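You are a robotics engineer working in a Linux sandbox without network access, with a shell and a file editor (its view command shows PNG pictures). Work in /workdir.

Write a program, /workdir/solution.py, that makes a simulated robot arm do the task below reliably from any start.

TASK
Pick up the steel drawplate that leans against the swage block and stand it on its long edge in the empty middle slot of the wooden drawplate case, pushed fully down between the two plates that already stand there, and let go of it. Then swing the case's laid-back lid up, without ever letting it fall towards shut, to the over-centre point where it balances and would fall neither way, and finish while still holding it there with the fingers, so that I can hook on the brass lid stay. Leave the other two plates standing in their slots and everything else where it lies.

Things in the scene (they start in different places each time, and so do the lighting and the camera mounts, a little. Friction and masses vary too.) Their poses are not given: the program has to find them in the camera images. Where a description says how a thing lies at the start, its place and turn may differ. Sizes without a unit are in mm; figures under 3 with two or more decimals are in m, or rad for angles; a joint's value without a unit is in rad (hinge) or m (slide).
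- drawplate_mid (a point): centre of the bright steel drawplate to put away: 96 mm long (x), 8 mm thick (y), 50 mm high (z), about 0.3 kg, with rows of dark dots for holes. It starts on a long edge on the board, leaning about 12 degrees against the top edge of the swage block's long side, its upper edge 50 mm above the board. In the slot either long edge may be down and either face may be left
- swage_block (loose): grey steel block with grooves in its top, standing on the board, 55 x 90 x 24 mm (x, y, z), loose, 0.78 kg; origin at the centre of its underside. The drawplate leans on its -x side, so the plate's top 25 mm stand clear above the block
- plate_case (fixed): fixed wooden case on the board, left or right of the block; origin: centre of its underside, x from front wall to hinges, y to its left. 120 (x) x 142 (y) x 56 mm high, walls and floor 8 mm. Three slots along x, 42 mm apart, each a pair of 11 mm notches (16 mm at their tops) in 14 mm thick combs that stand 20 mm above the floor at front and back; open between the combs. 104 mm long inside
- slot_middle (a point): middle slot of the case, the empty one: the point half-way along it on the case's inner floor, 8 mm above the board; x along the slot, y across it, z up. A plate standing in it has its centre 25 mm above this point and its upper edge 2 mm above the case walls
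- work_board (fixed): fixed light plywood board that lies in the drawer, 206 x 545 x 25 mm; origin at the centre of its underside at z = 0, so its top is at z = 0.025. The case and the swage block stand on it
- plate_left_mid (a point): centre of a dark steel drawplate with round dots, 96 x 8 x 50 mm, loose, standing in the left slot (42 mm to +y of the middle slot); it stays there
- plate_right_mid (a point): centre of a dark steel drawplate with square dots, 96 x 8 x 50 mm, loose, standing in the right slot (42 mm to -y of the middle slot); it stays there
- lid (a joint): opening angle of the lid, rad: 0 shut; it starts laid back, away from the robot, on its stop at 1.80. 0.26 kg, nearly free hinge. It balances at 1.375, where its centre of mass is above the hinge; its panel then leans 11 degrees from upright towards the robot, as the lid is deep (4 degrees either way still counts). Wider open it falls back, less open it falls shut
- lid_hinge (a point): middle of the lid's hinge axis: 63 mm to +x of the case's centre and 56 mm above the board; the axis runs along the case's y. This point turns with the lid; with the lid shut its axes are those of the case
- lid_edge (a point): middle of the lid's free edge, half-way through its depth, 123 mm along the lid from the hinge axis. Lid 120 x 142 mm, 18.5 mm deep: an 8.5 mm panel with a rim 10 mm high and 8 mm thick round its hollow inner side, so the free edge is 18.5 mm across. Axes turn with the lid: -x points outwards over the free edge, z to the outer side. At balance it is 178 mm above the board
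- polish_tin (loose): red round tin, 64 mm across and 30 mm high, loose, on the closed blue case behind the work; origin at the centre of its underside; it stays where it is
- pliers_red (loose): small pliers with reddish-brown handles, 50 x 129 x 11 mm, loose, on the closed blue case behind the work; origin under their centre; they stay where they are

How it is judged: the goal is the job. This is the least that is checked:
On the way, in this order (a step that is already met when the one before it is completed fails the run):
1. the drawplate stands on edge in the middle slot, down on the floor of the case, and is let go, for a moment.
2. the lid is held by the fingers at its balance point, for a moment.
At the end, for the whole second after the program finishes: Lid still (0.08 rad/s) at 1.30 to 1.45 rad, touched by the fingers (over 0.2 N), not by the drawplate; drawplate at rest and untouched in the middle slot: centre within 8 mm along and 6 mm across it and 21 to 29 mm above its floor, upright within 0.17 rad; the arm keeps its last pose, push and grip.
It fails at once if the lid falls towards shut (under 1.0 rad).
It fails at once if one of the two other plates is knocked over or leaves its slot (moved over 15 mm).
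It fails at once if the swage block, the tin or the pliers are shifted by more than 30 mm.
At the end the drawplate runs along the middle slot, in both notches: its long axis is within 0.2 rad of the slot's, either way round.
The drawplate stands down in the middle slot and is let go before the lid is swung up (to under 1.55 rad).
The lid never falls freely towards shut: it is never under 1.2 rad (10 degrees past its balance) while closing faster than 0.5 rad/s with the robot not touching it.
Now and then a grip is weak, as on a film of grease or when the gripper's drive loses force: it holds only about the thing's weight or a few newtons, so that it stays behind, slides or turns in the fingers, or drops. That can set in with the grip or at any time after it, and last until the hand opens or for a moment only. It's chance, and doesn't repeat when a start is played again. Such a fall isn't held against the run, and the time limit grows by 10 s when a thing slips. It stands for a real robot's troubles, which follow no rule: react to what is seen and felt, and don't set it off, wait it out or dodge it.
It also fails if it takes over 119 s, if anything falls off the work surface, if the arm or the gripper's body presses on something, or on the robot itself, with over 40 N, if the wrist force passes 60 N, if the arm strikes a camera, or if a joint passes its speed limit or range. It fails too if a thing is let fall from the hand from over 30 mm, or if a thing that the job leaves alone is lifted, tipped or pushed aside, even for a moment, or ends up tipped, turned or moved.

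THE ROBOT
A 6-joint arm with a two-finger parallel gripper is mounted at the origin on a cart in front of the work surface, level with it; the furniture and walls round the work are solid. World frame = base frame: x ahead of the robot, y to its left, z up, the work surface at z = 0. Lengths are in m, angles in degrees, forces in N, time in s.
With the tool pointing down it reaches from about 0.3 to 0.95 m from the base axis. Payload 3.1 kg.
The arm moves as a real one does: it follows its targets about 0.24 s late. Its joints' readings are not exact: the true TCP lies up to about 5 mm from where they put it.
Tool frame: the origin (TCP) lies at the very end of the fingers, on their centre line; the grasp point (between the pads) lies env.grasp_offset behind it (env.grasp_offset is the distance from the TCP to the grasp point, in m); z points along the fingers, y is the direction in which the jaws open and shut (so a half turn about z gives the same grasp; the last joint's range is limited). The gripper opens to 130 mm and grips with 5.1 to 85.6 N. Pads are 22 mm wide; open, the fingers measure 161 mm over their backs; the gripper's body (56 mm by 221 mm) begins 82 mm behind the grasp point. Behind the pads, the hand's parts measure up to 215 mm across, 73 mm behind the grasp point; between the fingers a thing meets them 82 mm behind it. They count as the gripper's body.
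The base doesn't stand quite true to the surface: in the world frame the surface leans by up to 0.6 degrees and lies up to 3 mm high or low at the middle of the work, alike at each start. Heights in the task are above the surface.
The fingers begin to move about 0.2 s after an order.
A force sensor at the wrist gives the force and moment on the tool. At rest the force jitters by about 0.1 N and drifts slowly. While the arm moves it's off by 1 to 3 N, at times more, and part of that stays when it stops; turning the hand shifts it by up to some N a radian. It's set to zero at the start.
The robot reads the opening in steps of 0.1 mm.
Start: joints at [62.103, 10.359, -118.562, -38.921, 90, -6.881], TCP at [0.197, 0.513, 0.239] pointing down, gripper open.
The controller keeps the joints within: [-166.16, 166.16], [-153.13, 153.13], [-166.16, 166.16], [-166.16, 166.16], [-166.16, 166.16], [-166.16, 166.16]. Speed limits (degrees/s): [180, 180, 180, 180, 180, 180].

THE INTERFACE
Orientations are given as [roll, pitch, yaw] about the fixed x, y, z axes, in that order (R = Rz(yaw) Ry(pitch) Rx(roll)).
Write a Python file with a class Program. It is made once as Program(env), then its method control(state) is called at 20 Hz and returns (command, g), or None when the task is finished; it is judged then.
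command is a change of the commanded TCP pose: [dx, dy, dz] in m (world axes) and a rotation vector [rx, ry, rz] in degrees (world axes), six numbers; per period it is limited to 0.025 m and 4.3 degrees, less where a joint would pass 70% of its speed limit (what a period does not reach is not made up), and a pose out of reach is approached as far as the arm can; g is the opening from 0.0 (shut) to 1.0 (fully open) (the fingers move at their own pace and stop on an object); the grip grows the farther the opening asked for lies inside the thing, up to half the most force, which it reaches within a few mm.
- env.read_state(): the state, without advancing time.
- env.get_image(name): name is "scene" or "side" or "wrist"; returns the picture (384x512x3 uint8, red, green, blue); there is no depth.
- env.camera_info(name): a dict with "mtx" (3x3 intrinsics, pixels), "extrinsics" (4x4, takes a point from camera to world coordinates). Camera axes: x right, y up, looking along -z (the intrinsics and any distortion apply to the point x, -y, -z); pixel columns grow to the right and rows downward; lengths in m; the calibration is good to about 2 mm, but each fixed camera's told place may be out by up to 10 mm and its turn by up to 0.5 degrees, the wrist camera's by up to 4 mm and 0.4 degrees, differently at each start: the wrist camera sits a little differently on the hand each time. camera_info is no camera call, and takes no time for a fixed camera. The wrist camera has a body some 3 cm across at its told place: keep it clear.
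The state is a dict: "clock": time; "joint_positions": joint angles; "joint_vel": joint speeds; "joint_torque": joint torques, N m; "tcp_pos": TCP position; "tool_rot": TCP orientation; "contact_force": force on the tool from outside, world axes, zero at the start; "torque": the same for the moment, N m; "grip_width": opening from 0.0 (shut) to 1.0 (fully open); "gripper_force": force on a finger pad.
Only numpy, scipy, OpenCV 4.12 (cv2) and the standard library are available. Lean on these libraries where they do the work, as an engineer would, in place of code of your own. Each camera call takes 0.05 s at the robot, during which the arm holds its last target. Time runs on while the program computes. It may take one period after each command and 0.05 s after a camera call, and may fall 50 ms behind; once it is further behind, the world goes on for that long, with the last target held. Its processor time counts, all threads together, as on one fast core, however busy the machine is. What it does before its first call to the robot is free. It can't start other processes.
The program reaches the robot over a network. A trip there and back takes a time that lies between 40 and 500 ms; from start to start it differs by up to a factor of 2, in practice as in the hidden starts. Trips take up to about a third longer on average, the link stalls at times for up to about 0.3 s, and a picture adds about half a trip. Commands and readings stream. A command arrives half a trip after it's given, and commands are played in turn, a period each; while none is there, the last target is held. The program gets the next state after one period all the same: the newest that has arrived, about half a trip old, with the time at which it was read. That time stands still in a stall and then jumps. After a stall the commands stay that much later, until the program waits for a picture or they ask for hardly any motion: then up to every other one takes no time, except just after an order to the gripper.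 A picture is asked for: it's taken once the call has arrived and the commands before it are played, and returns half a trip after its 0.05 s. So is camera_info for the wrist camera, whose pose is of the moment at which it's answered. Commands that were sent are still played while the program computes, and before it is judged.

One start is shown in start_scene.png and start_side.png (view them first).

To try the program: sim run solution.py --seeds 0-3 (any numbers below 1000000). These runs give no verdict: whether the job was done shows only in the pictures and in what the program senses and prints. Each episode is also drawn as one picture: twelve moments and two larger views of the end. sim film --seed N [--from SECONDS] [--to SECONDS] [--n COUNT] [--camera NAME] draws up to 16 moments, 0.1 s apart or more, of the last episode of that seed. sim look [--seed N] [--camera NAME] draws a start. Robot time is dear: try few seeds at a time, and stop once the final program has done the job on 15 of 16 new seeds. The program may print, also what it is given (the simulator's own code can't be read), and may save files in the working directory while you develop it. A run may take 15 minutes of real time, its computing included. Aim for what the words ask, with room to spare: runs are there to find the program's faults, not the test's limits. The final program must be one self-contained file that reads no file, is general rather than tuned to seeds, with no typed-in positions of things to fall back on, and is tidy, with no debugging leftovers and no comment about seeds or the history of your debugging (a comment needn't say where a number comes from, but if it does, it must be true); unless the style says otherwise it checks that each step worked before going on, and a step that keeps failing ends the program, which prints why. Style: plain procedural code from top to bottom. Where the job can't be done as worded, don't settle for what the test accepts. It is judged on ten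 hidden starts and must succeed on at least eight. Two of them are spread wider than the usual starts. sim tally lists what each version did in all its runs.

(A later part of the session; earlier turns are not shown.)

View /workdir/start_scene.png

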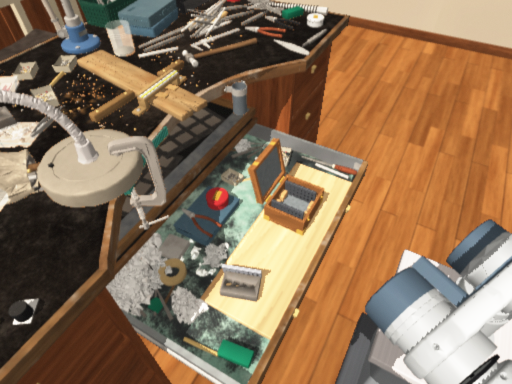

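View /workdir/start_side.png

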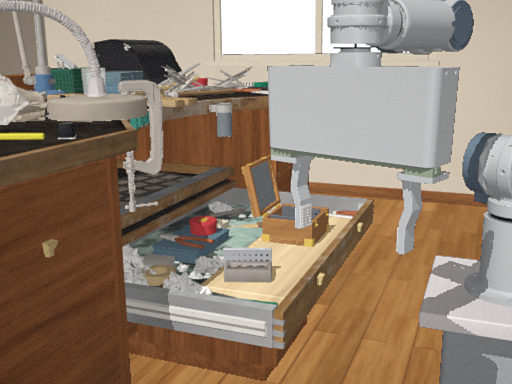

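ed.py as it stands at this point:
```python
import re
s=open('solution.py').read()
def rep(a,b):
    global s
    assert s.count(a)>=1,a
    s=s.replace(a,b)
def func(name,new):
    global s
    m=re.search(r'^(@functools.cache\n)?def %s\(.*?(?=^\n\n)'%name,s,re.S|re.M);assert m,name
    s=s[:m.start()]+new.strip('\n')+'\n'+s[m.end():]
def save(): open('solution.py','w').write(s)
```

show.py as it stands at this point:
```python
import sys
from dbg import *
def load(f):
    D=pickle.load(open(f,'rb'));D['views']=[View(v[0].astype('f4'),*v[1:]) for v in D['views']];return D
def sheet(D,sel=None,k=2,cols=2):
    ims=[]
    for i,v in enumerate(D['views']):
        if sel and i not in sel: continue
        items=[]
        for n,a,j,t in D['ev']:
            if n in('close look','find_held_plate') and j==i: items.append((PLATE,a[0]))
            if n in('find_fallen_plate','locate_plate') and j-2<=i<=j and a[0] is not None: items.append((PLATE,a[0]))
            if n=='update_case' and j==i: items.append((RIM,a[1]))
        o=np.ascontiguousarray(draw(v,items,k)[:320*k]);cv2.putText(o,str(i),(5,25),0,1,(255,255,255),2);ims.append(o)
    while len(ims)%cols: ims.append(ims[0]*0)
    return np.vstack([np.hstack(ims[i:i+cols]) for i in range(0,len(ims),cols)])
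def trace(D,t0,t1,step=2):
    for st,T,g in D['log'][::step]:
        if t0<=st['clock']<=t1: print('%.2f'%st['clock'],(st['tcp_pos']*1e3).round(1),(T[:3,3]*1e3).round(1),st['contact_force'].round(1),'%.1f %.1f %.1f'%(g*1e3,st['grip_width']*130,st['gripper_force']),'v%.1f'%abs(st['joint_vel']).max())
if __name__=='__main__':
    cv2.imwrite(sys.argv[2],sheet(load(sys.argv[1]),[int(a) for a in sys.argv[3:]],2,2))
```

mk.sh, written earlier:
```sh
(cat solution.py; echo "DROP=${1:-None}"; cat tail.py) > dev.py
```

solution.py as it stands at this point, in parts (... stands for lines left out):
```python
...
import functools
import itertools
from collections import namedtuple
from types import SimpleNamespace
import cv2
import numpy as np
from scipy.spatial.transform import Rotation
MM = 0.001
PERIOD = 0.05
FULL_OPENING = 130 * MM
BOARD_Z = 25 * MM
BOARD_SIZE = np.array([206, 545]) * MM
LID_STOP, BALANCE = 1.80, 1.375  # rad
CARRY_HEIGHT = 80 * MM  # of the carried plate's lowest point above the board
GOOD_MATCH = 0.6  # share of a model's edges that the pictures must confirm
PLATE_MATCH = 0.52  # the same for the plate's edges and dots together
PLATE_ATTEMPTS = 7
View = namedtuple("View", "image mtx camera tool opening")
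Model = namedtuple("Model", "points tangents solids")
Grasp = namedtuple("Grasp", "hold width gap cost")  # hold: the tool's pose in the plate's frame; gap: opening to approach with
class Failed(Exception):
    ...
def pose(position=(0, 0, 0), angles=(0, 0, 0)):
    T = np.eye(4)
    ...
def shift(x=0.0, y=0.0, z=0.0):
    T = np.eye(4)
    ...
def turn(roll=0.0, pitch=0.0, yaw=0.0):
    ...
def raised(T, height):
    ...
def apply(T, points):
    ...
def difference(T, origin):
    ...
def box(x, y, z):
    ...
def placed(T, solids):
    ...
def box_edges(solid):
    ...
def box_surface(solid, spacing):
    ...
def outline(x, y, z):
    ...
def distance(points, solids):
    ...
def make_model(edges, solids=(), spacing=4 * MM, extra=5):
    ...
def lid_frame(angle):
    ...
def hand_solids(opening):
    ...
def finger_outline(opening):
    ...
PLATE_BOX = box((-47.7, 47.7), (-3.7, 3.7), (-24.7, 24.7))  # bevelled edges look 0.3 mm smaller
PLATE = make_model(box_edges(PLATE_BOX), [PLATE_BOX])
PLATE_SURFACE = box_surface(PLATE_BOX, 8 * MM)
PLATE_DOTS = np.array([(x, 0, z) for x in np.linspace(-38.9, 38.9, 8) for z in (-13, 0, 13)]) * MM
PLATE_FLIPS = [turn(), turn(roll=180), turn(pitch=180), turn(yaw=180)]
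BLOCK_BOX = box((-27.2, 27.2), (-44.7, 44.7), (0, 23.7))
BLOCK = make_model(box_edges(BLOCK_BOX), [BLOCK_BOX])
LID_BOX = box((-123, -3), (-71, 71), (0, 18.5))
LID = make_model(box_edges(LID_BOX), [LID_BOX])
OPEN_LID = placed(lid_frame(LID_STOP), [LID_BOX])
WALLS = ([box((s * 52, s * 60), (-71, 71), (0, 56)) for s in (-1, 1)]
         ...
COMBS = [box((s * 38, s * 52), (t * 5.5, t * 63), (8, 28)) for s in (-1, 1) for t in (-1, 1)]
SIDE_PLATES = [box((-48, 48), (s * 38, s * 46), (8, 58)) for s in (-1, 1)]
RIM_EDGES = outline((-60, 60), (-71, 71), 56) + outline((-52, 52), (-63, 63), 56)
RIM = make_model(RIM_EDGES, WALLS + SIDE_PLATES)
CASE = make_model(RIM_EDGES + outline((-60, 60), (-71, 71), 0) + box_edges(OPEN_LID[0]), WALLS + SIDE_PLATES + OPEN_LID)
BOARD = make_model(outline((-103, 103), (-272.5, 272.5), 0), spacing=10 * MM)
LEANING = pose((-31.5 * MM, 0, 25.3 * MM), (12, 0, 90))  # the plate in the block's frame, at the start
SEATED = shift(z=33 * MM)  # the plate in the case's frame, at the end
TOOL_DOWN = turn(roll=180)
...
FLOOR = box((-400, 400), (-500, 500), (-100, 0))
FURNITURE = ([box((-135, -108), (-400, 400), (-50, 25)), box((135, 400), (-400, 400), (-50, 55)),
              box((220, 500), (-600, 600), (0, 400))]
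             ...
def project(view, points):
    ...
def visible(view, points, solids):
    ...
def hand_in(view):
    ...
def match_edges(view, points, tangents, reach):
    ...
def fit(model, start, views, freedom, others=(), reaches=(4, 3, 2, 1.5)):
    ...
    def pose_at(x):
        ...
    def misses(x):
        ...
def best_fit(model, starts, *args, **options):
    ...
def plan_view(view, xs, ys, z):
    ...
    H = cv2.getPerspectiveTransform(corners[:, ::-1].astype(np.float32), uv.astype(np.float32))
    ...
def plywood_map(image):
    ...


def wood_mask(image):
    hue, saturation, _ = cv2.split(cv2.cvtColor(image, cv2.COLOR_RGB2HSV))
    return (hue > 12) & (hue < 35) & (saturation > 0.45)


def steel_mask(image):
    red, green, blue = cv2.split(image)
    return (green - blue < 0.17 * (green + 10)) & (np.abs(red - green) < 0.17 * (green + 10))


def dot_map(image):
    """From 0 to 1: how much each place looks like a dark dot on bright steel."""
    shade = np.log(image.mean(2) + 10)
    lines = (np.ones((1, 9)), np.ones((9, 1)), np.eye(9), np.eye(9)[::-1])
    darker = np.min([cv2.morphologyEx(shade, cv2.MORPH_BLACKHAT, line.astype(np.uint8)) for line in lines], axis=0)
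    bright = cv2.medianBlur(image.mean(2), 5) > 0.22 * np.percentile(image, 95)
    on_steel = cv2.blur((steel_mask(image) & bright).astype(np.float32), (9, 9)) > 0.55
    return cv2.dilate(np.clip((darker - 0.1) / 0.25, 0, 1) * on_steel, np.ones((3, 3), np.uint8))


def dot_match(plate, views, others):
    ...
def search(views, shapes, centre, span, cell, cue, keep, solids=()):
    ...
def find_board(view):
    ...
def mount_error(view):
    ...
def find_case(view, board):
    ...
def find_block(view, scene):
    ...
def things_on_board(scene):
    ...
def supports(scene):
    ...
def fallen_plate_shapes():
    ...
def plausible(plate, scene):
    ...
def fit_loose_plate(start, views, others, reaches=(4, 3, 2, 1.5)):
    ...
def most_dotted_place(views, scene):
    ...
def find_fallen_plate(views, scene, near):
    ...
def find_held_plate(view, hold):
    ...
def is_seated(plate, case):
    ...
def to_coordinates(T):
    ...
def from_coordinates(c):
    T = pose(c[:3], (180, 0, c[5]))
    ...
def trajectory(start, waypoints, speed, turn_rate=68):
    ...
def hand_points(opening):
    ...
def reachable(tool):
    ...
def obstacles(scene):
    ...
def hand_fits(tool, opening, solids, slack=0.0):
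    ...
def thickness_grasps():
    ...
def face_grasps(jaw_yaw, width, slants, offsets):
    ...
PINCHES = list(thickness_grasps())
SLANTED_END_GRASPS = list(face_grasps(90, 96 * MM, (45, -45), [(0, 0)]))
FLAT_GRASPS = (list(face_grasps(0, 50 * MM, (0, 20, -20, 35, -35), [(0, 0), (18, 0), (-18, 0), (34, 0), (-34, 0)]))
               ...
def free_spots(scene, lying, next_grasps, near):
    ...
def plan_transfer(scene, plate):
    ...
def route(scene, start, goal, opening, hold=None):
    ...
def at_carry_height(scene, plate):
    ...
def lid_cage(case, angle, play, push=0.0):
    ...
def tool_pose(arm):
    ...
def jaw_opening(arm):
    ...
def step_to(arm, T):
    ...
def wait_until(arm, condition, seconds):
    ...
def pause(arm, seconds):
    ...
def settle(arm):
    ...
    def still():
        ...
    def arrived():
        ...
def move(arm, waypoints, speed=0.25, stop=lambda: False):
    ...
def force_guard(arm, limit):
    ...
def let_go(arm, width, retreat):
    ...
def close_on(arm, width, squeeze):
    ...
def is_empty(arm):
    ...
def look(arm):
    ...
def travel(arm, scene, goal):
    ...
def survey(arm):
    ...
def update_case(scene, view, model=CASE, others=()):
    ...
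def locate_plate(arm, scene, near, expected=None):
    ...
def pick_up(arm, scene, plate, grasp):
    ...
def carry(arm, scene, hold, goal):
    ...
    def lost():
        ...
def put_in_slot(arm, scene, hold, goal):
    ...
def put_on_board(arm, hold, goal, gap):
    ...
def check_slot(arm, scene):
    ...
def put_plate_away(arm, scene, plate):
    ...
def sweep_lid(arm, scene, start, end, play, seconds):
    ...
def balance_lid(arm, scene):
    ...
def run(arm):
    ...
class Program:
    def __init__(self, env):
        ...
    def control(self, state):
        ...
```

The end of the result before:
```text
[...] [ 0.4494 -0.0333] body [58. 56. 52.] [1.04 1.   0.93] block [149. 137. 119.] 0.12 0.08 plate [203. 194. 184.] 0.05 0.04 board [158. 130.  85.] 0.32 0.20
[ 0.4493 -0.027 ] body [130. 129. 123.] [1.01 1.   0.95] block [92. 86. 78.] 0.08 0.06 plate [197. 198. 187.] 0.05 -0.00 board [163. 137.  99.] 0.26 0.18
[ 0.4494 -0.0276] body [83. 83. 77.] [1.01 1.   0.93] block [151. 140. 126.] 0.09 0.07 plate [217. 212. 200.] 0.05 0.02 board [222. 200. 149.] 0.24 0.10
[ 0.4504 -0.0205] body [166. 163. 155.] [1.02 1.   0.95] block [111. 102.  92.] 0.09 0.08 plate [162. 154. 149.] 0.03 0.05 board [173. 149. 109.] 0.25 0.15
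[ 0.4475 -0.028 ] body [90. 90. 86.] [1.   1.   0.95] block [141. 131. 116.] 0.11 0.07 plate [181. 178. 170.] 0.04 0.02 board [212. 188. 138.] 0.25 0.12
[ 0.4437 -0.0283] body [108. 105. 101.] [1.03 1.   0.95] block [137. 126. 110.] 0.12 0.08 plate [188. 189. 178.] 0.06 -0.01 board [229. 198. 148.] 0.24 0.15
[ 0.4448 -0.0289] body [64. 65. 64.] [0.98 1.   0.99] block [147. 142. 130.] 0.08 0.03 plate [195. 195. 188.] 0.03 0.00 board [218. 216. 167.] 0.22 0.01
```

```bash
cd /workdir; python3 - <<'E'
from ed import *
func('steel_mask','''
def steel_mask(image):
    """What is as grey as the gripper's body, which fills the bottom of the wrist camera's picture."""
    body = image[-40:].mean((0, 1))
    red, green, blue = cv2.split(image * (body[1] / body))
    return (green - blue < 0.13 * (green + 10)) & (np.abs(red - green) < 0.15 * (green + 10))
''')
save()
E
sh mk.sh "(0.3,2.2)"; sim run dev.py --seeds 111,30-36 | grep -v "drawn\|pick_up\|carry None\|close_on True\|check_slot True\|update_case True\|mount_error\|peaks.*XX"
```

```text
seed 111: ran (101.51 s, 4.57 s of it while the program computed)
  peaks (forces smoothed over 0.04 s; joint_speed as a share of its limit): {'wrist_N': 31.06, 'joint_speed': 0.42}
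  printed:
    4.9 v0 find_case [436.3  11.9  24.7][-0.2  0.2  4.9] 0.71
    4.9 v0 find_block [ 467.2 -178.2   24.7][  0.    0.  104.6] [ 472.2 -209.1   50. ][  12.1   -0.  -165.4] 0.85
    4.9 v0 plan_transfer slot w8 c0.0 [436.4  12.   57.7][   0.2   -0.2 -175.1]
    8.7 v1 close look [ 470.8 -210.2   50.1][  11.7    0.2 -165.7] 0.83 moved [ 1.6  0.7 -0.1][-0.4  0.2 -0.4]
    inject at 0.7552646559454197
    15.8 v1 carry [ 0.458 -0.122  0.139]
    The plate slipped from the fingers; looking for it.
    22.8 v4 find_fallen_plate [471.4 -90.4  27.8][90.3 -1.   8.9] 0.88449997
    22.8 v4 locate_plate [471.4 -90.4  27.8][90.3 -1.   8.9]
    22.8 v4 is_seated False [  26.3 -104.9    2.8][90.5 -1.3  4. ]
    22.8 v4 plan_transfer flat w96 c1.0 [441.1 153.6  28.7][  90.    -0.  -179.6]
    28.8 v5 close look [471.  -91.6  27.7][90.3 -0.9  8.5] 0.82 moved [-0.6 -0.1  1.1][ 0.  -0.5 -0.1]
    46.1 v5 let_go [-3.4 -1.3 11.1] [0.001 0.    0.002] 94.92 42.80
    47.4 v5 put_on_board True
    47.4 v5 plan_transfer edge w96 c2.2 [441.1 153.6  49.7][-0.   0.   0.4]
    52.9 v6 close look [441.1 153.5  28.7][  89.9    0.  -178.2] 0.82 moved [ 0.  -0.  -0.1][-0.1  1.4 -0. ]
    65.7 v6 let_go [-3.6 -0.1 10.8] [0.    0.001 0.001] 93.74 30.33
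    67.0 v6 put_on_board True
    67.0 v6 plan_transfer slot w8 c0.0 [436.4  12.   57.7][-0.2  0.2  4.9]
    70.3 v7 close look [442.  154.2  49.7][ 0.6 -0.1  1.2] 0.78 moved [ 0.9  0.6 -0.1][ 0.6 -0.1  0.8]
    77.8 v8 find_held_plate [436.4  11.7 129.6][-0.2  0.   4.9] rel [-0.1 -0.2 -0.1][-0.  -0.2  0. ]
    83.7 v8 let_go [-5.  -1.6 18.5] [ 0.003 -0.001  0.003] 7.95 9.55
    90.6 v10 is_seated True [ 3.1  0.4 33.1][ 1.4 -0.7 -0. ]
       dots [0.72 0.   0.69]
    The plate is in its slot and the lid is held at 1.374 rad.
    d/s_223349697.pkl
seed 30: ran (55.66 s, 3.77 s of it while the program computed)
  peaks (forces smoothed over 0.04 s; joint_speed as a share of its limit): {'wrist_N': 19.38, 'joint_speed': 0.38}
  printed:
    4.6 v0 find_case [443.   86.3  24.2][-0.   0.2  2.8] 0.81
    4.6 v0 find_block [ 448. -176.   24.][ 0.   0.  60.4] [ 432.  -202.8   49.3][ 12.   -0.  150.5] 0.84
    4.6 v0 plan_transfer slot w8 c0.0 [443.1  86.3  57.2][   0.    -0.2 -177.2]
    8.0 v1 close look [ 432.1 -204.9   49.7][ 11.6   0.  150.2] 0.89 moved [-1.1  1.8 -0. ][-0.4  0.  -0.4]
    inject at 0.3390184322322263
    14.0 v1 carry [ 0.433 -0.189  0.131]
    The plate slipped from the fingers; looking for it.
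    20.2 v4 find_fallen_plate [ 429.7 -204.9   52.9][ -0.4   0.  149.5] 0.8174283
    20.2 v4 locate_plate [ 429.7 -204.9   52.9][ -0.4   0.  149.5]
    20.2 v4 is_seated False [ -27.5 -290.2   28.5][ -0.5   0.2 146.7]
    20.2 v4 plan_transfer slot w8 c0.0 [443.1  86.3  57.2][   0.    -0.2 -177.2]
    25.3 v5 close look [ 429.4 -206.5   52.9][  0.1   0.  149.7] 0.85 moved [-0.5  1.6 -0. ][0.5 0.  0.1]
    33.0 v6 find_held_plate [442.9  85.8 129. ][  -0.    -0.4 -177.3] rel [ 0.3  0.4 -0.1][-0.  -0.2 -0. ]
    38.9 v6 let_go [-2.7 -0.4 19.1] [0.003 0.    0.003] 7.95 9.48
    45.3 v8 is_seated True [ 2.9  1.3 34.2][ 1.3 -0.2 -0.3]
       dots [0.9  0.   0.89]
    The plate is in its slot and the lid is held at 1.381 rad.
    d/s_223301301.pkl
seed 31: ran (28.29 s, 3.57 s of it while the program computed)
  peaks (forces smoothed over 0.04 s; joint_speed as a share of its limit): {'wrist_N': 4.68, 'joint_speed': 0.25}
  printed:
    4.9 v0 find_case [ 447.5 -218.7   25.5][-0.4 -0.2 -0.2] 0.79
    4.9 v0 find_block [482.3  32.5  25.4][-0.   0.  63.8] [472.9   2.   50.8][ 12.6  -0.  153.8] 0.90
    4.9 v0 plan_transfer slot w8 c0.0 [ 447.4 -218.5   58.5][  0.4   0.2 179.8]
    8.5 v1 close look [473.5   2.   50.7][ 13.3  -0.1 153.9] 0.91 moved [-0.5 -0.3  0. ][ 0.6 -0.1  0.2]
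    inject at 1.6789182240591711
    16.2 v1 carry [ 0.447 -0.218  0.14 ]
    The plate slipped from the fingers; looking for it.
    23.9 v4 find_fallen_plate [ 440.5 -214.    58.5][90.  26.1 -0.2] 0.8511145
    23.9 v4 locate_plate [ 440.5 -214.    58.5][90.  26.1 -0.2]
    23.9 v4 is_seated False [-7.   4.6 33. ][90.4 26.2  0.2]
    Stopped: the plate lies where the fingers cannot take it.
    d/s_223281323.pkl
seed 32: ran (25.87 s, 3.69 s of it while the program computed)
  peaks (forces smoothed over 0.04 s; joint_speed as a share of its limit): {'wrist_N': 3.76, 'joint_speed': 0.26}
  printed:
    4.7 v0 find_case [445.9 -81.   25. ][ 0.1  0.4 -4.9] 0.88
    4.7 v0 find_block [431.5 160.4  25. ][ 0.  -0.  96.4] [440.8 130.   50.3][  11.8    0.  -173.5] 0.86
    4.7 v0 plan_transfer slot w8 c0.0 [446.2 -81.1  58. ][ -0.1  -0.4 175.1]
    8.2 v1 close look [440.5 129.2  50.4][  12.2   -0.2 -173.1] 0.84 moved [ 0.4  0.8 -0.1][ 0.4 -0.1  0.4]
    inject at 1.6778249926388253
    15.1 v1 carry [ 0.446 -0.081  0.139]
    The plate slipped from the fingers; looking for it.
    21.5 v4 find_fallen_plate [439.8 -74.9  55.7][91.3 24.5 -4.9] 0.9123882
    21.5 v4 locate_plate [439.8 -74.9  55.7][91.3 24.5 -4.9]
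    21.5 v4 is_seated False [-6.8  5.6 30.6][91.2 24.1 -0. ]
    Stopped: the plate lies where the fingers cannot take it.
    d/s_223278324.pkl
seed 33: ran (89.48 s, 4.29 s of it while the program computed)
  peaks (forces smoothed over 0.04 s; joint_speed as a share of its limit): {'wrist_N': 26.22, 'joint_speed': 0.42}
  printed:
    4.6 v0 find_case [441.2 -93.9  25.3][ 0.1  0.3 -6.9] 0.91
    4.6 v0 find_block [437.  171.   25.3][ -0.  -0. 107.] [445.6 141.   50.6][  11.8    0.  -163.5] 0.91
    4.6 v0 plan_transfer slot w8 c0.0 [441.3 -93.9  58.3][ -0.1  -0.3 173.1]
    8.2 v1 close look [444.4 140.5  50.6][  12.2   -0.1 -163.2] 0.92 moved [ 1.2  0.2 -0. ][0.4 0.  0.4]
    inject at 1.2973802878023684
    15.3 v1 carry [ 0.442 -0.024  0.139]
    The plate slipped from the fingers; looking for it.
    21.5 v4 find_fallen_plate [481.    1.1  31. ][ 96.9  -0.3 171.9] 0.8791201
    21.5 v4 locate_plate [481.    1.1  31. ][ 96.9  -0.3 171.9]
    21.5 v4 is_seated False [28.2 99.1  5.8][ 96.9  -0.  178.7]
    21.5 v4 plan_transfer flat w96 c1.0 [442.5  33.8  29.3][  90.     0.  -179.8]
    27.2 v5 close look [481.3   6.1  30.1][ 96.6  -0.3 172. ] 0.76 moved [ 0.4 -0.3  5. ][-0.3  0.1 -0. ]
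    37.2 v5 let_go [-8.3  1.9 23.8] [0.001 0.    0.002] 93.97 42.86
    38.4 v5 put_on_board True
    38.4 v5 plan_transfer edge w96 c2.2 [442.5  33.8  50.3][-0.  -0.   0.2]
    43.6 v6 close look [443.2  28.2  29.2][  89.9   -0.  -179.1] 0.87 moved [-0.7 -0.1 -5.5][-0.1  0.7  0. ]
    56.0 v6 let_go [-4.4  1.7  8.8] [0.    0.001 0.001] 93.74 33.18
    57.2 v6 put_on_board True
    57.2 v6 plan_transfer slot w8 c0.0 [441.3 -93.9  58.3][ 0.1  0.3 -6.9]
    60.3 v7 close look [443.4  34.2  50.3][-0.3  0.   0.7] 0.89 moved [0.8 0.5 0. ][-0.3  0.   0.5]
    67.2 v8 find_held_plate [441.5 -94.3 130.1][ 0.   0.5 -6.9] rel [ 0.2 -0.4 -0.1][-0.   0.2 -0.1]
    72.7 v8 let_go [-4.6  1.5 19.6] [ 0.003 -0.001  0.003] 7.95 9.48
    79.0 v10 is_seated True [ 2.9  0.2 33.3][ 0.8 -0.5 -0.3]
       dots [0.93 0.04 0.92]
    The plate is in its slot and the lid is held at 1.378 rad.
    d/s_223376705.pkl
seed 34: ran (73.18 s, 4.28 s of it while the program computed)
  peaks (forces smoothed over 0.04 s; joint_speed as a share of its limit): {'wrist_N': 8.86, 'joint_speed': 0.48}
  printed:
    4.6 v0 find_case [413.9 141.2  22. ][-0.4  0.6  4.8] 0.81
    4.6 v0 find_block [ 462.4 -140.5   22.1][  0.   -0.  101.6] [ 470.9 -171.9   47.6][  14.   -0. -168.] 0.82
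    4.6 v0 plan_transfer slot w8 c0.0 [414.2 141.4  55. ][   0.4   -0.6 -175.2]
    8.0 v1 close look [ 469.5 -171.8   47.5][  13.9   -0.  -168.3] 0.85 moved [ 1.3 -0.4  0. ][-0.  -0.1 -0.2]
    inject at 1.6283121642583525
    15.5 v1 carry [0.431 0.048 0.136]
    The plate slipped from the fingers; looking for it.
    21.7 v4 find_fallen_plate [443.   30.1  26.8][90.3  0.   5.2] 0.88423055
    21.7 v4 locate_plate [443.   30.1  26.8][90.3  0.   5.2]
    21.7 v4 is_seated False [  19.7 -113.1    4.2][90.7 -0.5  0.4]
    21.7 v4 plan_transfer edge w96 c2.2 [441.   31.9  47. ][   0.    -0.  -179.7]
    27.6 v5 close look [443.6  31.6  27.3][90.5  0.1  4.6] 0.85 moved [ 0.7  0.5 -1.4][ 0.2 -0.6 -0.1]
    38.6 v5 let_go [-2.9  1.3  8.8] [0.001 0.    0.001] 94.57 42.74
    39.9 v5 put_on_board True
    39.9 v5 plan_transfer slot w8 c0.0 [414.2 141.4  55. ][   0.4   -0.6 -175.2]
    43.2 v6 close look [441.3  30.9  47.1][ -0.5  -0.1 179.5] 0.82 moved [-0.3  1.   0.1][-0.5 -0.1 -0.8]
    50.0 v7 find_held_plate [414.2 141.5 127.3][   0.4   -0.8 -175.2] rel [ 0.  -0.2  0.1][ 0.1 -0.2  0. ]
    56.0 v7 let_go [-2.   0.1  6.5] [0.001 0.    0.001] 7.95 9.79
    62.7 v9 is_seated True [ 0.7  0.2 32.8][0.8 0.1 0.1]
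       dots [0.93 0.   0.93]
    The plate is in its slot and the lid is held at 1.376 rad.
    d/s_223358800.pkl
seed 35: ran (75.67 s, 4.16 s of it while the program computed)
  peaks (forces smoothed over 0.04 s; joint_speed as a share of its limit): {'wrist_N': 11.43, 'joint_speed': 0.41}
  printed:
    4.8 v0 find_case [ 419.9 -199.8   22.9][ 0.2  0.4 13.1] 0.80
    4.8 v0 find_block [445.   30.2  22.9][  0.   -0.  101.7] [451.4  -1.1  48.2][  12.1   -0.  -168.2] 0.88
    4.8 v0 plan_transfer slot w8 c0.0 [ 420.2 -199.8   55.9][  -0.2   -0.4 -166.9]
    8.3 v1 close look [451.   -2.4  48.5][  11.6   -0.1 -168. ] 0.84 moved [0.7 1.3 0. ][-0.5 -0.1  0.1]
    inject at 0.4749252584968854
    15.3 v1 carry [ 0.437 -0.033  0.136]
    The plate slipped from the fingers; looking for it.
    22.2 v4 find_fallen_plate [430.9 -38.3  27.7][89.2  0.5  9.3] 0.88300776
    22.2 v4 locate_plate [430.9 -38.3  27.7][89.2  0.5  9.3]
    22.2 v4 is_seated False [ 47.3 154.8   4.6][89.   0.1 -3.8]
    22.2 v4 plan_transfer edge w96 c2.2 [440.8 -40.9  47.9][ 180.    -0.  -179.7]
    28.3 v5 close look [431.7 -40.7  27.8][89.2  0.4  9.3] 0.83 moved [0.3 0.  2.5][-0.  -0.   0.1]
    39.7 v5 let_go [-0.9  3.5  3.9] [ 0.    -0.     0.001] 94.45 42.81
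    41.0 v5 put_on_board True
    41.0 v5 plan_transfer slot w8 c0.0 [ 420.2 -199.8   55.9][ 179.8   -0.4 -166.9]
    44.3 v6 close look [441.3 -39.4  47.9][-179.8   -0.1 -179.5] 0.84 moved [-0.5  1.5 -0.1][ 0.2  0.1 -0.1]
    52.1 v7 find_held_plate [ 420.2 -200.2  128. ][ 179.8   -0.5 -166.9] rel [ 0.2 -0.3 -0. ][0.  0.1 0. ]
    58.0 v7 let_go [-3.8  2.  11. ] [ 0.002 -0.001  0.002] 7.95 9.72
    64.7 v9 is_seated True [ 1.3 -0.3 32.4][ 0.7  0.1 -0.2]
       dots [0.89 0.   0.84]
    The plate is in its slot and the lid is held at 1.376 rad.
    d/s_223374052.pkl
seed 36: ran (25.67 s, 3.27 s of it while the program computed)
  peaks (forces smoothed over 0.04 s; joint_speed as a share of its limit): {'wrist_N': 4.18, 'joint_speed': 0.41}
  printed:
    4.7 v0 find_case [451.2  84.6  24.2][-0.2  0.2 -2.5] 0.86
    4.7 v0 find_block [ 434.5 -103.2   24.3][  0.   -0.1 107.1] [ 445.7 -132.    49.4][  11.5   -0.  -162.8] 0.87
    4.7 v0 plan_transfer slot w8 c0.0 [451.3  84.7  57.2][  0.2  -0.2 177.5]
    8.1 v1 close look [ 444.5 -133.1   49.5][  11.1   -0.1 -162.7] 0.91 moved [ 1.5  0.7 -0. ][-0.4 -0.   0.1]
    inject at 1.6585242195049483
    15.2 v1 carry [0.451 0.085 0.138]
    The plate slipped from the fingers; looking for it.
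    21.7 v4 find_fallen_plate [450.8  84.5  55.1][ 90.1   0.2 169.7] 0.90972126
    21.7 v4 locate_plate [450.8  84.5  55.1][ 90.1   0.2 169.7]
    21.7 v4 is_seated False [-0.5 -0.2 30.9][ 89.9   0.4 172.2]
    Stopped: the plate lies where the fingers cannot take it.
    d/s_223380455.pkl
8 run
```

```bash
cd /workdir; python3 -c "
from show import *
D=load('d/s_223349697.pkl');trace(D,28.5,46.5,6)
a=sheet(load('d/s_223376705.pkl'),[5,6]);b=sheet(load('d/s_223281323.pkl'),[2,3]);c=sheet(D,[5,6]);cv2.imwrite('o.png',np.vstack([a,b,c]))"
(cat solution.py; cat <<'E'

def run(arm):
    scene,plate=yield from survey(arm)
    arm.grip=40*MM
    at=lambda x,z: scene.case@pose((x*MM,0,z*MM),(180,0,-90))
    yield from travel(arm,scene,at(-10,200))
    update_case(scene,look(arm))
    yield from move(arm,[at(-10,80)])
    for z in (50,31):
        xs=[]
        yield from move(arm,[at(0,80),at(0,z)],(.05,.04)) if z==50 else move(arm,[at(0,z)],.03)
        for s in (-1,1):
            yield from move(arm,[at(s*13,z)],.03)
            g=force_guard(arm,2.5);rec=[]
            def stop():
                if g() and not rec: rec.append(apply(np.linalg.inv(scene.case),arm.state['tcp_pos'])[0]*1e3)
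                return g()
            yield from move(arm,[at(s*25,z)],.002,stop)
            xs+=rec
        print('depth',56-z,xs,'finger thickness',(104-40-(xs[1]-xs[0]))/2 if len(xs)==2 else None)
        yield from move(arm,[at(0,z)],.03)
E
) > p3.py; sim run p3.py --seeds 32
```

View /workdir/o.png

```text
28.88 [ 474.  -113.4   90.1] [ 473.7 -112.3   87.2] [-2.9 -0.5  0.3] 110.0 124.0 0.0 v0.0
29.18 [ 474.  -113.4   90.1] [ 472.4 -103.1   59.8] [-3.  -0.5  0. ] 110.0 124.0 0.0 v0.0
29.48 [ 474.  -112.7   87.8] [471.6 -97.   42.4] [-2.7 -1.   0.6] 110.0 115.4 0.0 v7.8
29.79 [ 472.8 -105.2   65.2] [471.5 -96.2  40.3] [-2.6 -0.6  0. ] 110.0 110.0 0.0 v20.6
30.08 [471.7 -98.4  46. ] [471.5 -96.2  40.3] [-2.7 -0.5  0.1] 110.0 110.0 0.0 v9.4
30.38 [471.7 -96.6  40.9] [471.5 -96.2  40.3] [-3.3 -0.5  0.3] 110.0 110.0 0.0 v1.3
30.68 [471.6 -96.4  40.4] [471.5 -95.6  38.5] [-2.9 -0.7  0.4] 110.0 110.0 0.0 v0.1
30.98 [471.6 -96.3  40.3] [471.3 -94.   34.3] [-3.1 -0.6  0.3] 110.0 110.0 0.0 v0.1
31.28 [471.6 -95.9  39.1] [471.1 -92.5  30.2] [-2.8 -0.5  0.2] 110.0 110.0 0.0 v2.2
31.58 [471.4 -94.5  35.4] [471.1 -92.1  29. ] [-3.1 -0.8  0.3] 110.0 110.0 0.0 v3.3
31.88 [471.2 -93.   31.3] [471.1 -92.1  29. ] [-2.9 -0.5  0.1] 110.0 110.0 0.0 v2.9
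32.18 [471.3 -92.6  29.7] [471.1 -92.1  29. ] [-6.  -1.2  8.4] 110.0 110.0 4.2 v0.6
32.49 [471.4 -92.7  29.6] [471.1 -92.1  29. ] [-6.4 -1.2 10.3] 110.0 110.0 5.0 v0.1
32.78 [471.4 -92.6  29.6] [471.1 -92.2  29.1] [-6.7 -1.1 10.3] 110.0 110.0 5.1 v0.0
33.08 [471.4 -92.7  29.6] [471.4 -93.   30.6] [-6.6 -1.  10.3] 110.0 110.0 5.1 v0.0
33.38 [471.4 -92.7  29.6] [471.4 -93.   30.6] [-6.5 -1.1 10.4] 110.0 110.0 5.1 v0.0
33.67 [471.3 -92.7  29.6] [471.4 -93.   30.6] [-6.5 -1.2 10.2] 110.0 110.0 5.0 v0.1
33.99 [471.4 -92.6  29.7] [471.4 -93.   30.6] [-6.4 -1.1  8.7] 110.0 110.0 4.2 v0.0
34.27 [471.3 -92.7  29.7] [471.4 -93.   30.6] [-6.2 -1.   8.7] 110.0 110.0 4.2 v0.0
34.58 [471.3 -92.7  29.7] [471.4 -93.   30.6] [-6.2 -1.2  8.6] 93.0 110.0 4.2 v0.0
34.88 [471.4 -92.6  29.7] [471.4 -93.   30.6] [-6.3 -1.   8.6] 93.0 110.0 4.2 v0.0
35.17 [468.2 -93.   28.6] [471.4 -93.   31.9] [-20.6  -4.1  20.6] 93.0 95.0 45.4 v0.1
35.48 [468.2 -93.   28.6] [471.4 -93.   66.6] [-20.7  -4.1  20.8] 93.0 95.0 45.3 v0.0
35.78 [468.6 -92.5  29.4] [471.4 -93.  114.6] [-4.  -3.2 -2.3] 93.0 94.9 43.1 v7.8
36.08 [470.2 -92.3  54.1] [471.4 -93.  162.6] [-3.2 -0.6 -4.3] 93.0 94.9 42.8 v27.4
36.38 [470.6 -92.5  99.2] [471.4 -92.9 210.5] [-3.  -1.1 -3. ] 93.0 94.9 42.8 v32.9
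36.68 [470.7 -92.5 146.7] [469.3 -75.9 230. ] [-3.1 -1.2 -3.7] 93.0 94.9 42.8 v32.9
36.98 [470.7 -92.6 192.9] [465.8 -47.2 230. ] [-2.4 -1.2 -3.9] 93.0 94.9 42.8 v28.6
37.28 [470.2 -81.6 224.8] [462.3 -18.6 230. ] [-2.6 -1.  -2.5] 93.0 94.9 42.8 v36.3
37.58 [466.8 -55.1 229.1] [458.7  10.1 230. ] [-2.3 -2.4 -3.5] 93.0 94.9 42.7 v46.9
37.88 [463.4 -27.3 229.4] [455.2  38.8 230. ] [-2.7 -0.9 -2.8] 93.0 94.9 42.7 v47.6
38.18 [459.7   2.2 229.3] [451.7  67.5 230. ] [-1.1 -1.9 -3.5] 93.0 94.9 42.7 v46.3
38.48 [456.1  30.9 229.3] [448.2  96.2 230. ] [-1.  -1.2 -3.5] 93.0 94.9 42.7 v46.0
38.77 [451.9  60.4 229.8] [444.6 124.8 230. ] [-0.6 -0.4 -2.7] 93.0 94.9 42.7 v45.7
39.08 [447.4  89.7 229.1] [441.5 150.7 225.2] [-0.6 -1.3 -2.5] 93.0 94.9 42.7 v45.6
39.38 [443.7 118.2 229. ] [440.9 155.  184.5] [-0.3 -1.9 -2.9] 93.0 94.9 42.7 v45.7
39.67 [440.3 145.  226.8] [440.9 155.  136.5] [-0.8  2.  -2.3] 93.0 94.9 42.8 v34.8
39.98 [440.5 156.7 198. ] [440.9 155.  111.2] [-0.3 -0.4 -3.8] 93.0 94.9 42.8 v27.6
40.27 [440.7 157.9 151.6] [440.9 155.  111.2] [-0.4  0.  -3.3] 93.0 94.9 42.8 v32.8
40.58 [440.4 156.9 117.9] [440.9 155.  111.2] [-0.2  0.1 -4.1] 93.0 94.9 42.8 v12.3
40.88 [441.1 155.2 112. ] [440.9 155.  111.2] [-0.2 -0.1 -3.4] 93.0 94.9 42.8 v1.2
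41.19 [441.  154.8 111.4] [440.9 155.  102.5] [ 0.1 -0.1 -3.2] 93.0 94.9 42.8 v0.1
41.48 [441.  154.9 111.3] [440.9 155.   81.5] [ 0.  -0.1 -3.4] 93.0 94.9 42.8 v0.3
41.78 [441.1 155.  105.5] [440.9 155.   60.5] [-0.   0.  -3.2] 93.0 94.9 42.8 v9.9
42.08 [441.1 155.   87.1] [440.9 155.   39.8] [ 0.3 -0.1 -3.4] 93.0 94.9 42.8 v14.8
42.38 [441.1 155.   66.3] [440.9 155.   32.5] [ 0.1 -0.5 -2.9] 93.0 94.9 42.8 v15.0
42.68 [441.1 154.9  45.6] [440.9 155.   32.5] [-0.3  0.  -3.2] 93.0 94.9 42.8 v13.1
42.98 [441.  154.8  34.2] [440.9 155.   32.5] [-0.2 -0.2 -3.3] 93.0 94.9 42.8 v3.0
43.28 [441.1 154.9  32.8] [440.9 155.   32. ] [-0.1 -0.4 -3.3] 93.0 94.9 42.8 v0.2
43.57 [441.1 154.8  32.6] [440.9 155.   29.8] [-0.2 -0.4 -3.2] 93.0 94.9 42.8 v0.0
43.88 [441.  154.9  32.3] [440.9 155.   29.5] [-0.3 -0.4 -3.3] 93.0 94.9 42.8 v0.7
44.18 [441.  154.9  30.4] [440.9 155.   29.5] [-0.3 -0.2 -3.2] 93.0 94.9 42.8 v1.1
44.48 [441.  154.9  29.6] [440.9 155.   28.7] [-0.1 -0.3 -3.3] 93.0 94.9 42.8 v0.1
44.78 [441.  154.9  29.6] [440.9 155.   26.6] [ 0.  -0.3 -3.2] 93.0 94.9 42.8 v0.0
45.08 [441.  154.9  29.1] [440.9 155.   26.5] [-0.  -0.3 -3.2] 93.0 94.9 42.8 v1.1
45.38 [441.6 155.1  28. ] [440.9 155.   26.5] [-2.8 -1.1  8.6] 93.0 94.9 42.8 v1.2
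45.69 [441.9 155.3  28. ] [440.9 155.   26.5] [-3.1 -1.1 10.8] 93.0 94.9 42.8 v0.3
45.98 [441.9 155.3  28. ] [440.9 155.   26.5] [-3.2 -1.2 11.1] 93.0 94.9 42.8 v0.1
46.28 [441.9 155.3  28. ] [440.9 155.   26.5] [-3.2 -1.2 11.2] 114.0 94.9 42.8 v0.0
seed 32: stopped at 11.66 s: the arm or the gripper's body pressed on something with over 40 N (gripper body/arm wrist3 on lid_c2) (11.66 s, 0.73 s of it while the program computed)
  peaks (forces smoothed over 0.04 s; joint_speed as a share of its limit): {'wrist_N': 42.74, 'joint_speed': 0.36}
seed 32 drawn, picture: /workdir/pics/film_42_32.png
1 run
```

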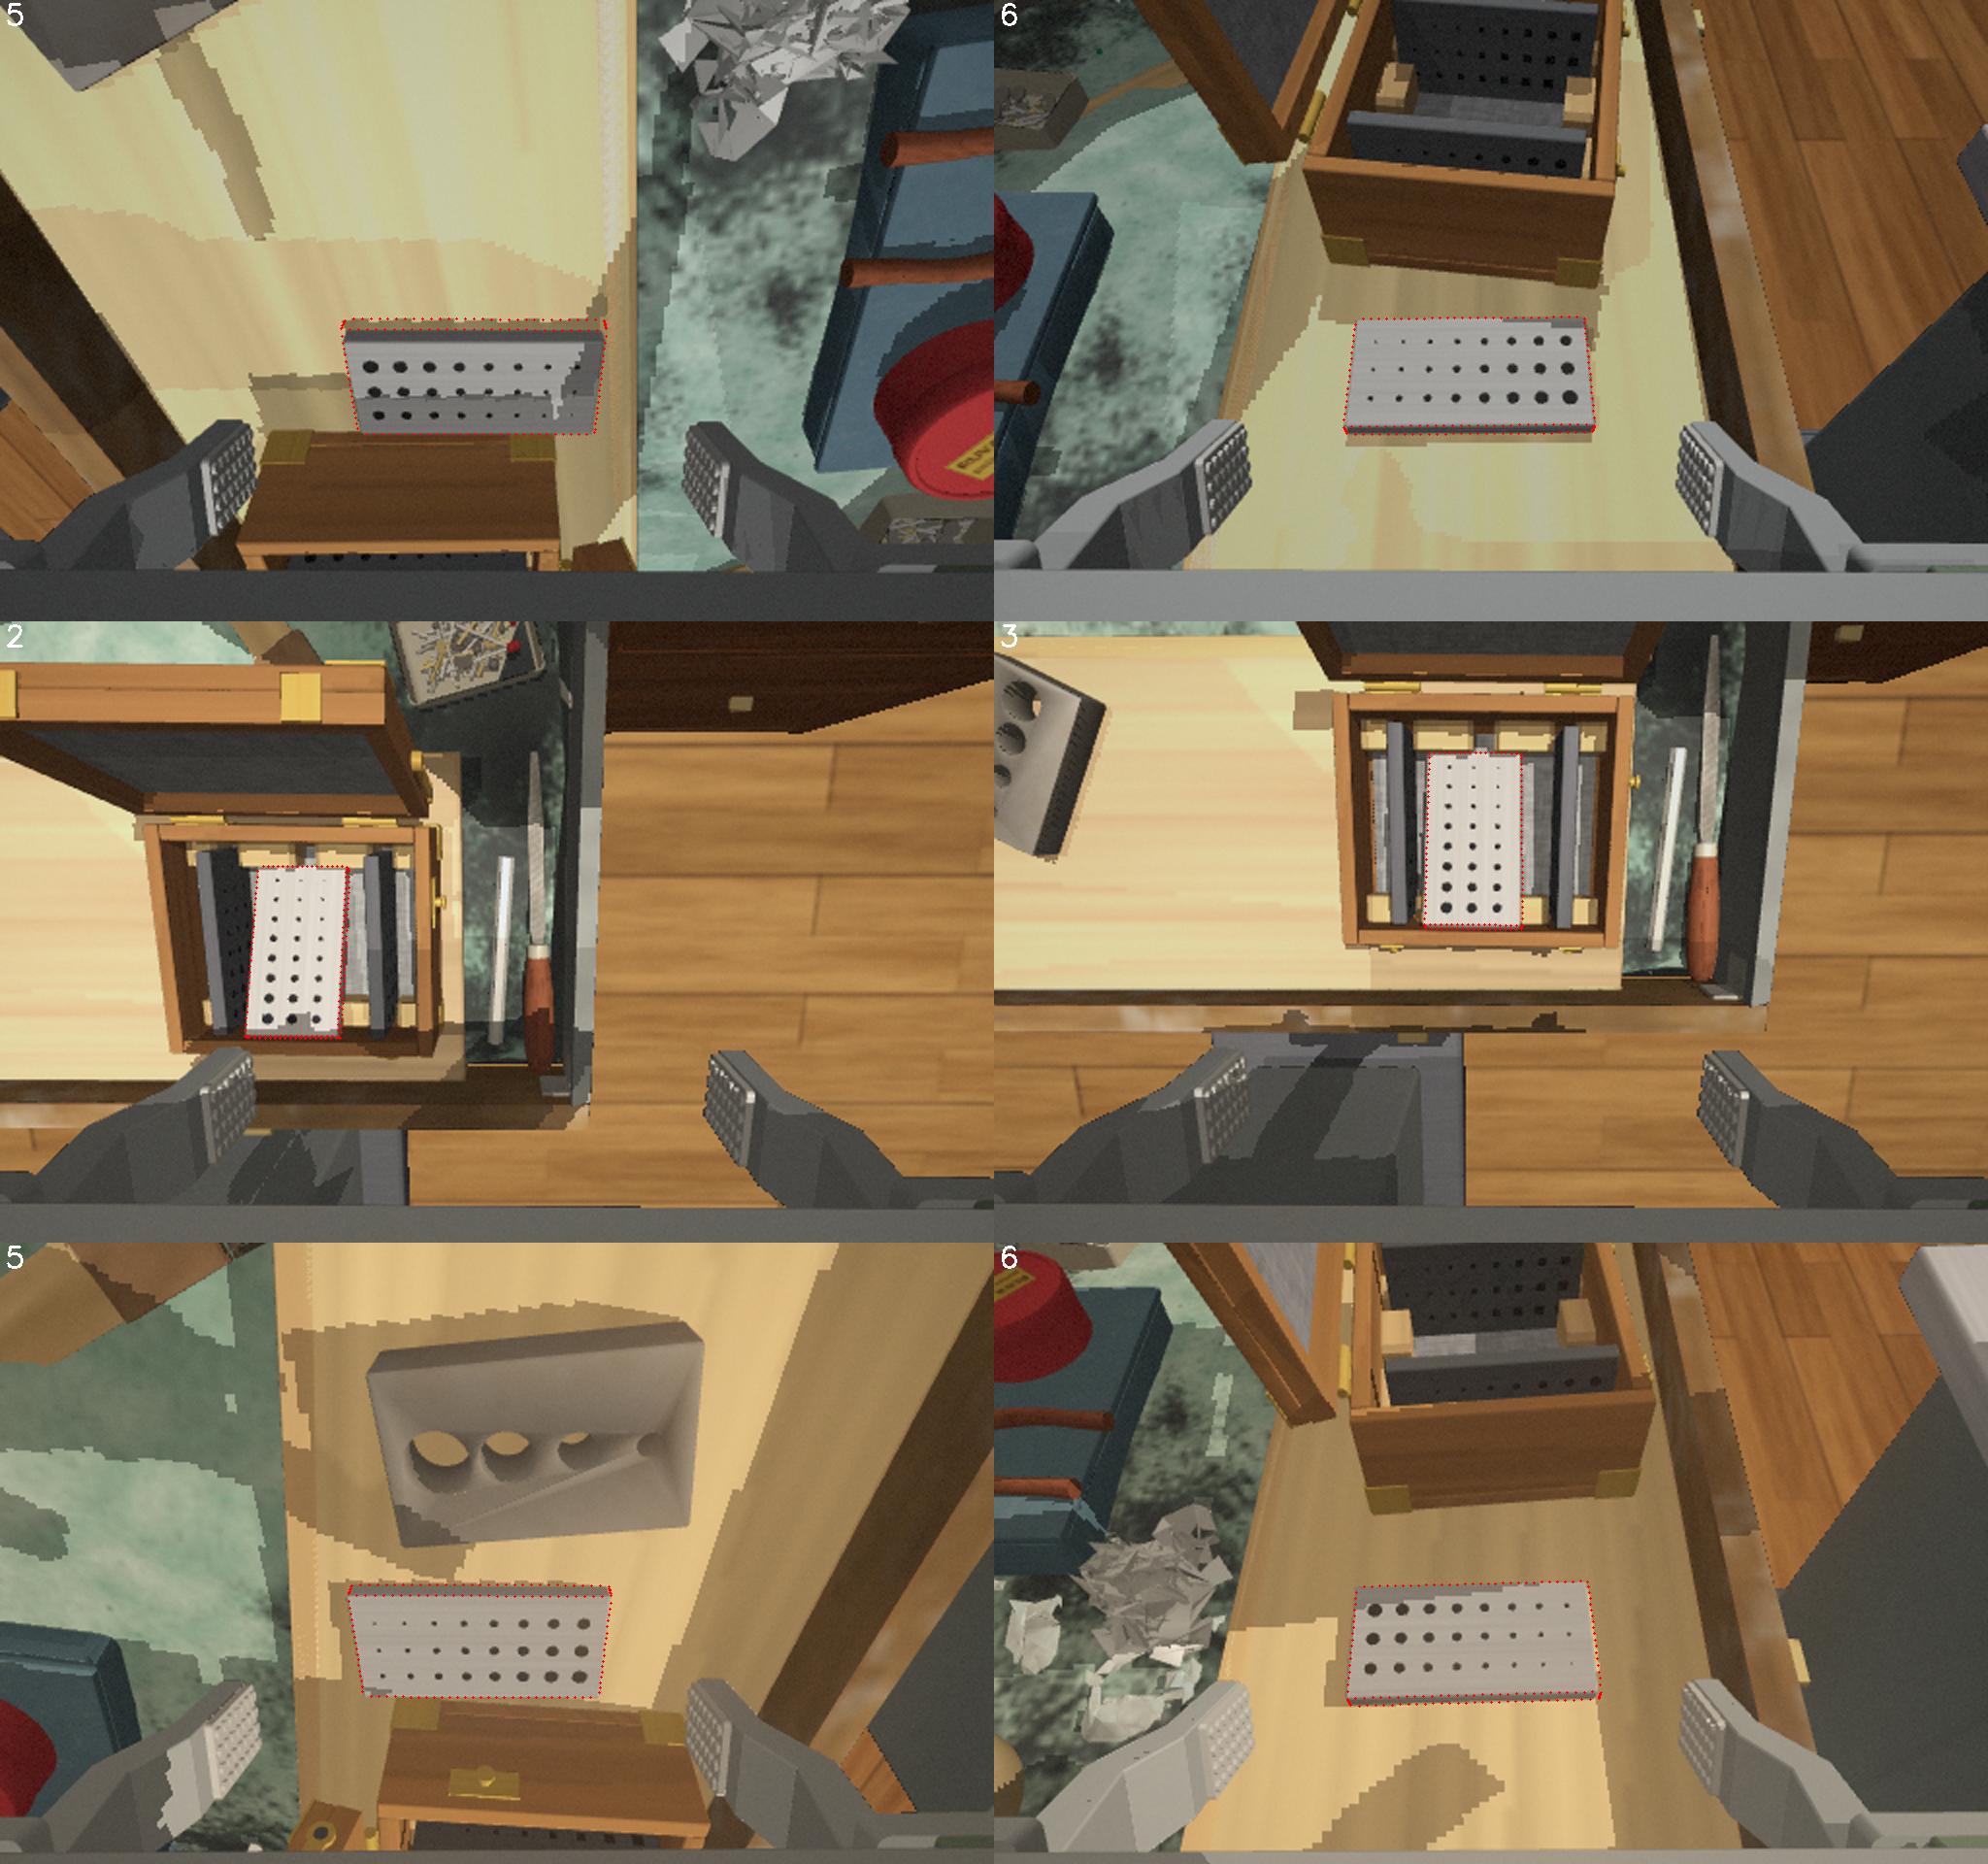

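```bash
cd /workdir; (cat solution.py; cat <<'E'

def run(arm):
    scene,plate=yield from survey(arm)
    arm.grip=10*MM
    at=lambda y,z: scene.case@pose((-35*MM,y*MM,z*MM),(180,0,0))
    yield from travel(arm,scene,at(0,130))
    update_case(scene,look(arm))
    res={}
    for s in (-1,1):
        yield from move(arm,[at(s*100,110)])
        for z in (48,36,26):
            yield from move(arm,[at(s*98,z),at(s*94,z)],(.1,.02))
            g=force_guard(arm,2);rec=[]
            def stop():
                if g() and not rec: rec.append(apply(np.linalg.inv(scene.case),arm.state['tcp_pos'])[1]*1e3)
                return g()
            yield from move(arm,[at(s*82,z)],.002,stop)
            res[s,z]=rec[0] if rec else np.nan
            yield from move(arm,[at(s*98,z)],.05)
        yield from move(arm,[at(s*100,110)])
    for z in (48,36,26): print('depth',56-z,res[1,z],res[-1,z],'thickness',(res[1,z]-res[-1,z]-142-10)/2)
E
) > p3.py; sim run p3.py --seeds 32
```

```text
seed 32: ran (67.85 s, 0.71 s of it while the program computed)
  peaks (forces smoothed over 0.04 s; joint_speed as a share of its limit): {'wrist_N': 10.03, 'joint_speed': 0.31}
  printed:
    depth 8 85.68100645737955 -86.68833660467783 thickness 10.184671531028698
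    depth 20 85.76725498800411 -86.79995525962357 thickness 10.283605123813842
    depth 30 86.55547411573042 -87.6469059670767 thickness 11.101190041403555
seed 32 drawn, picture: /workdir/pics/film_43_32.png
1 run
```

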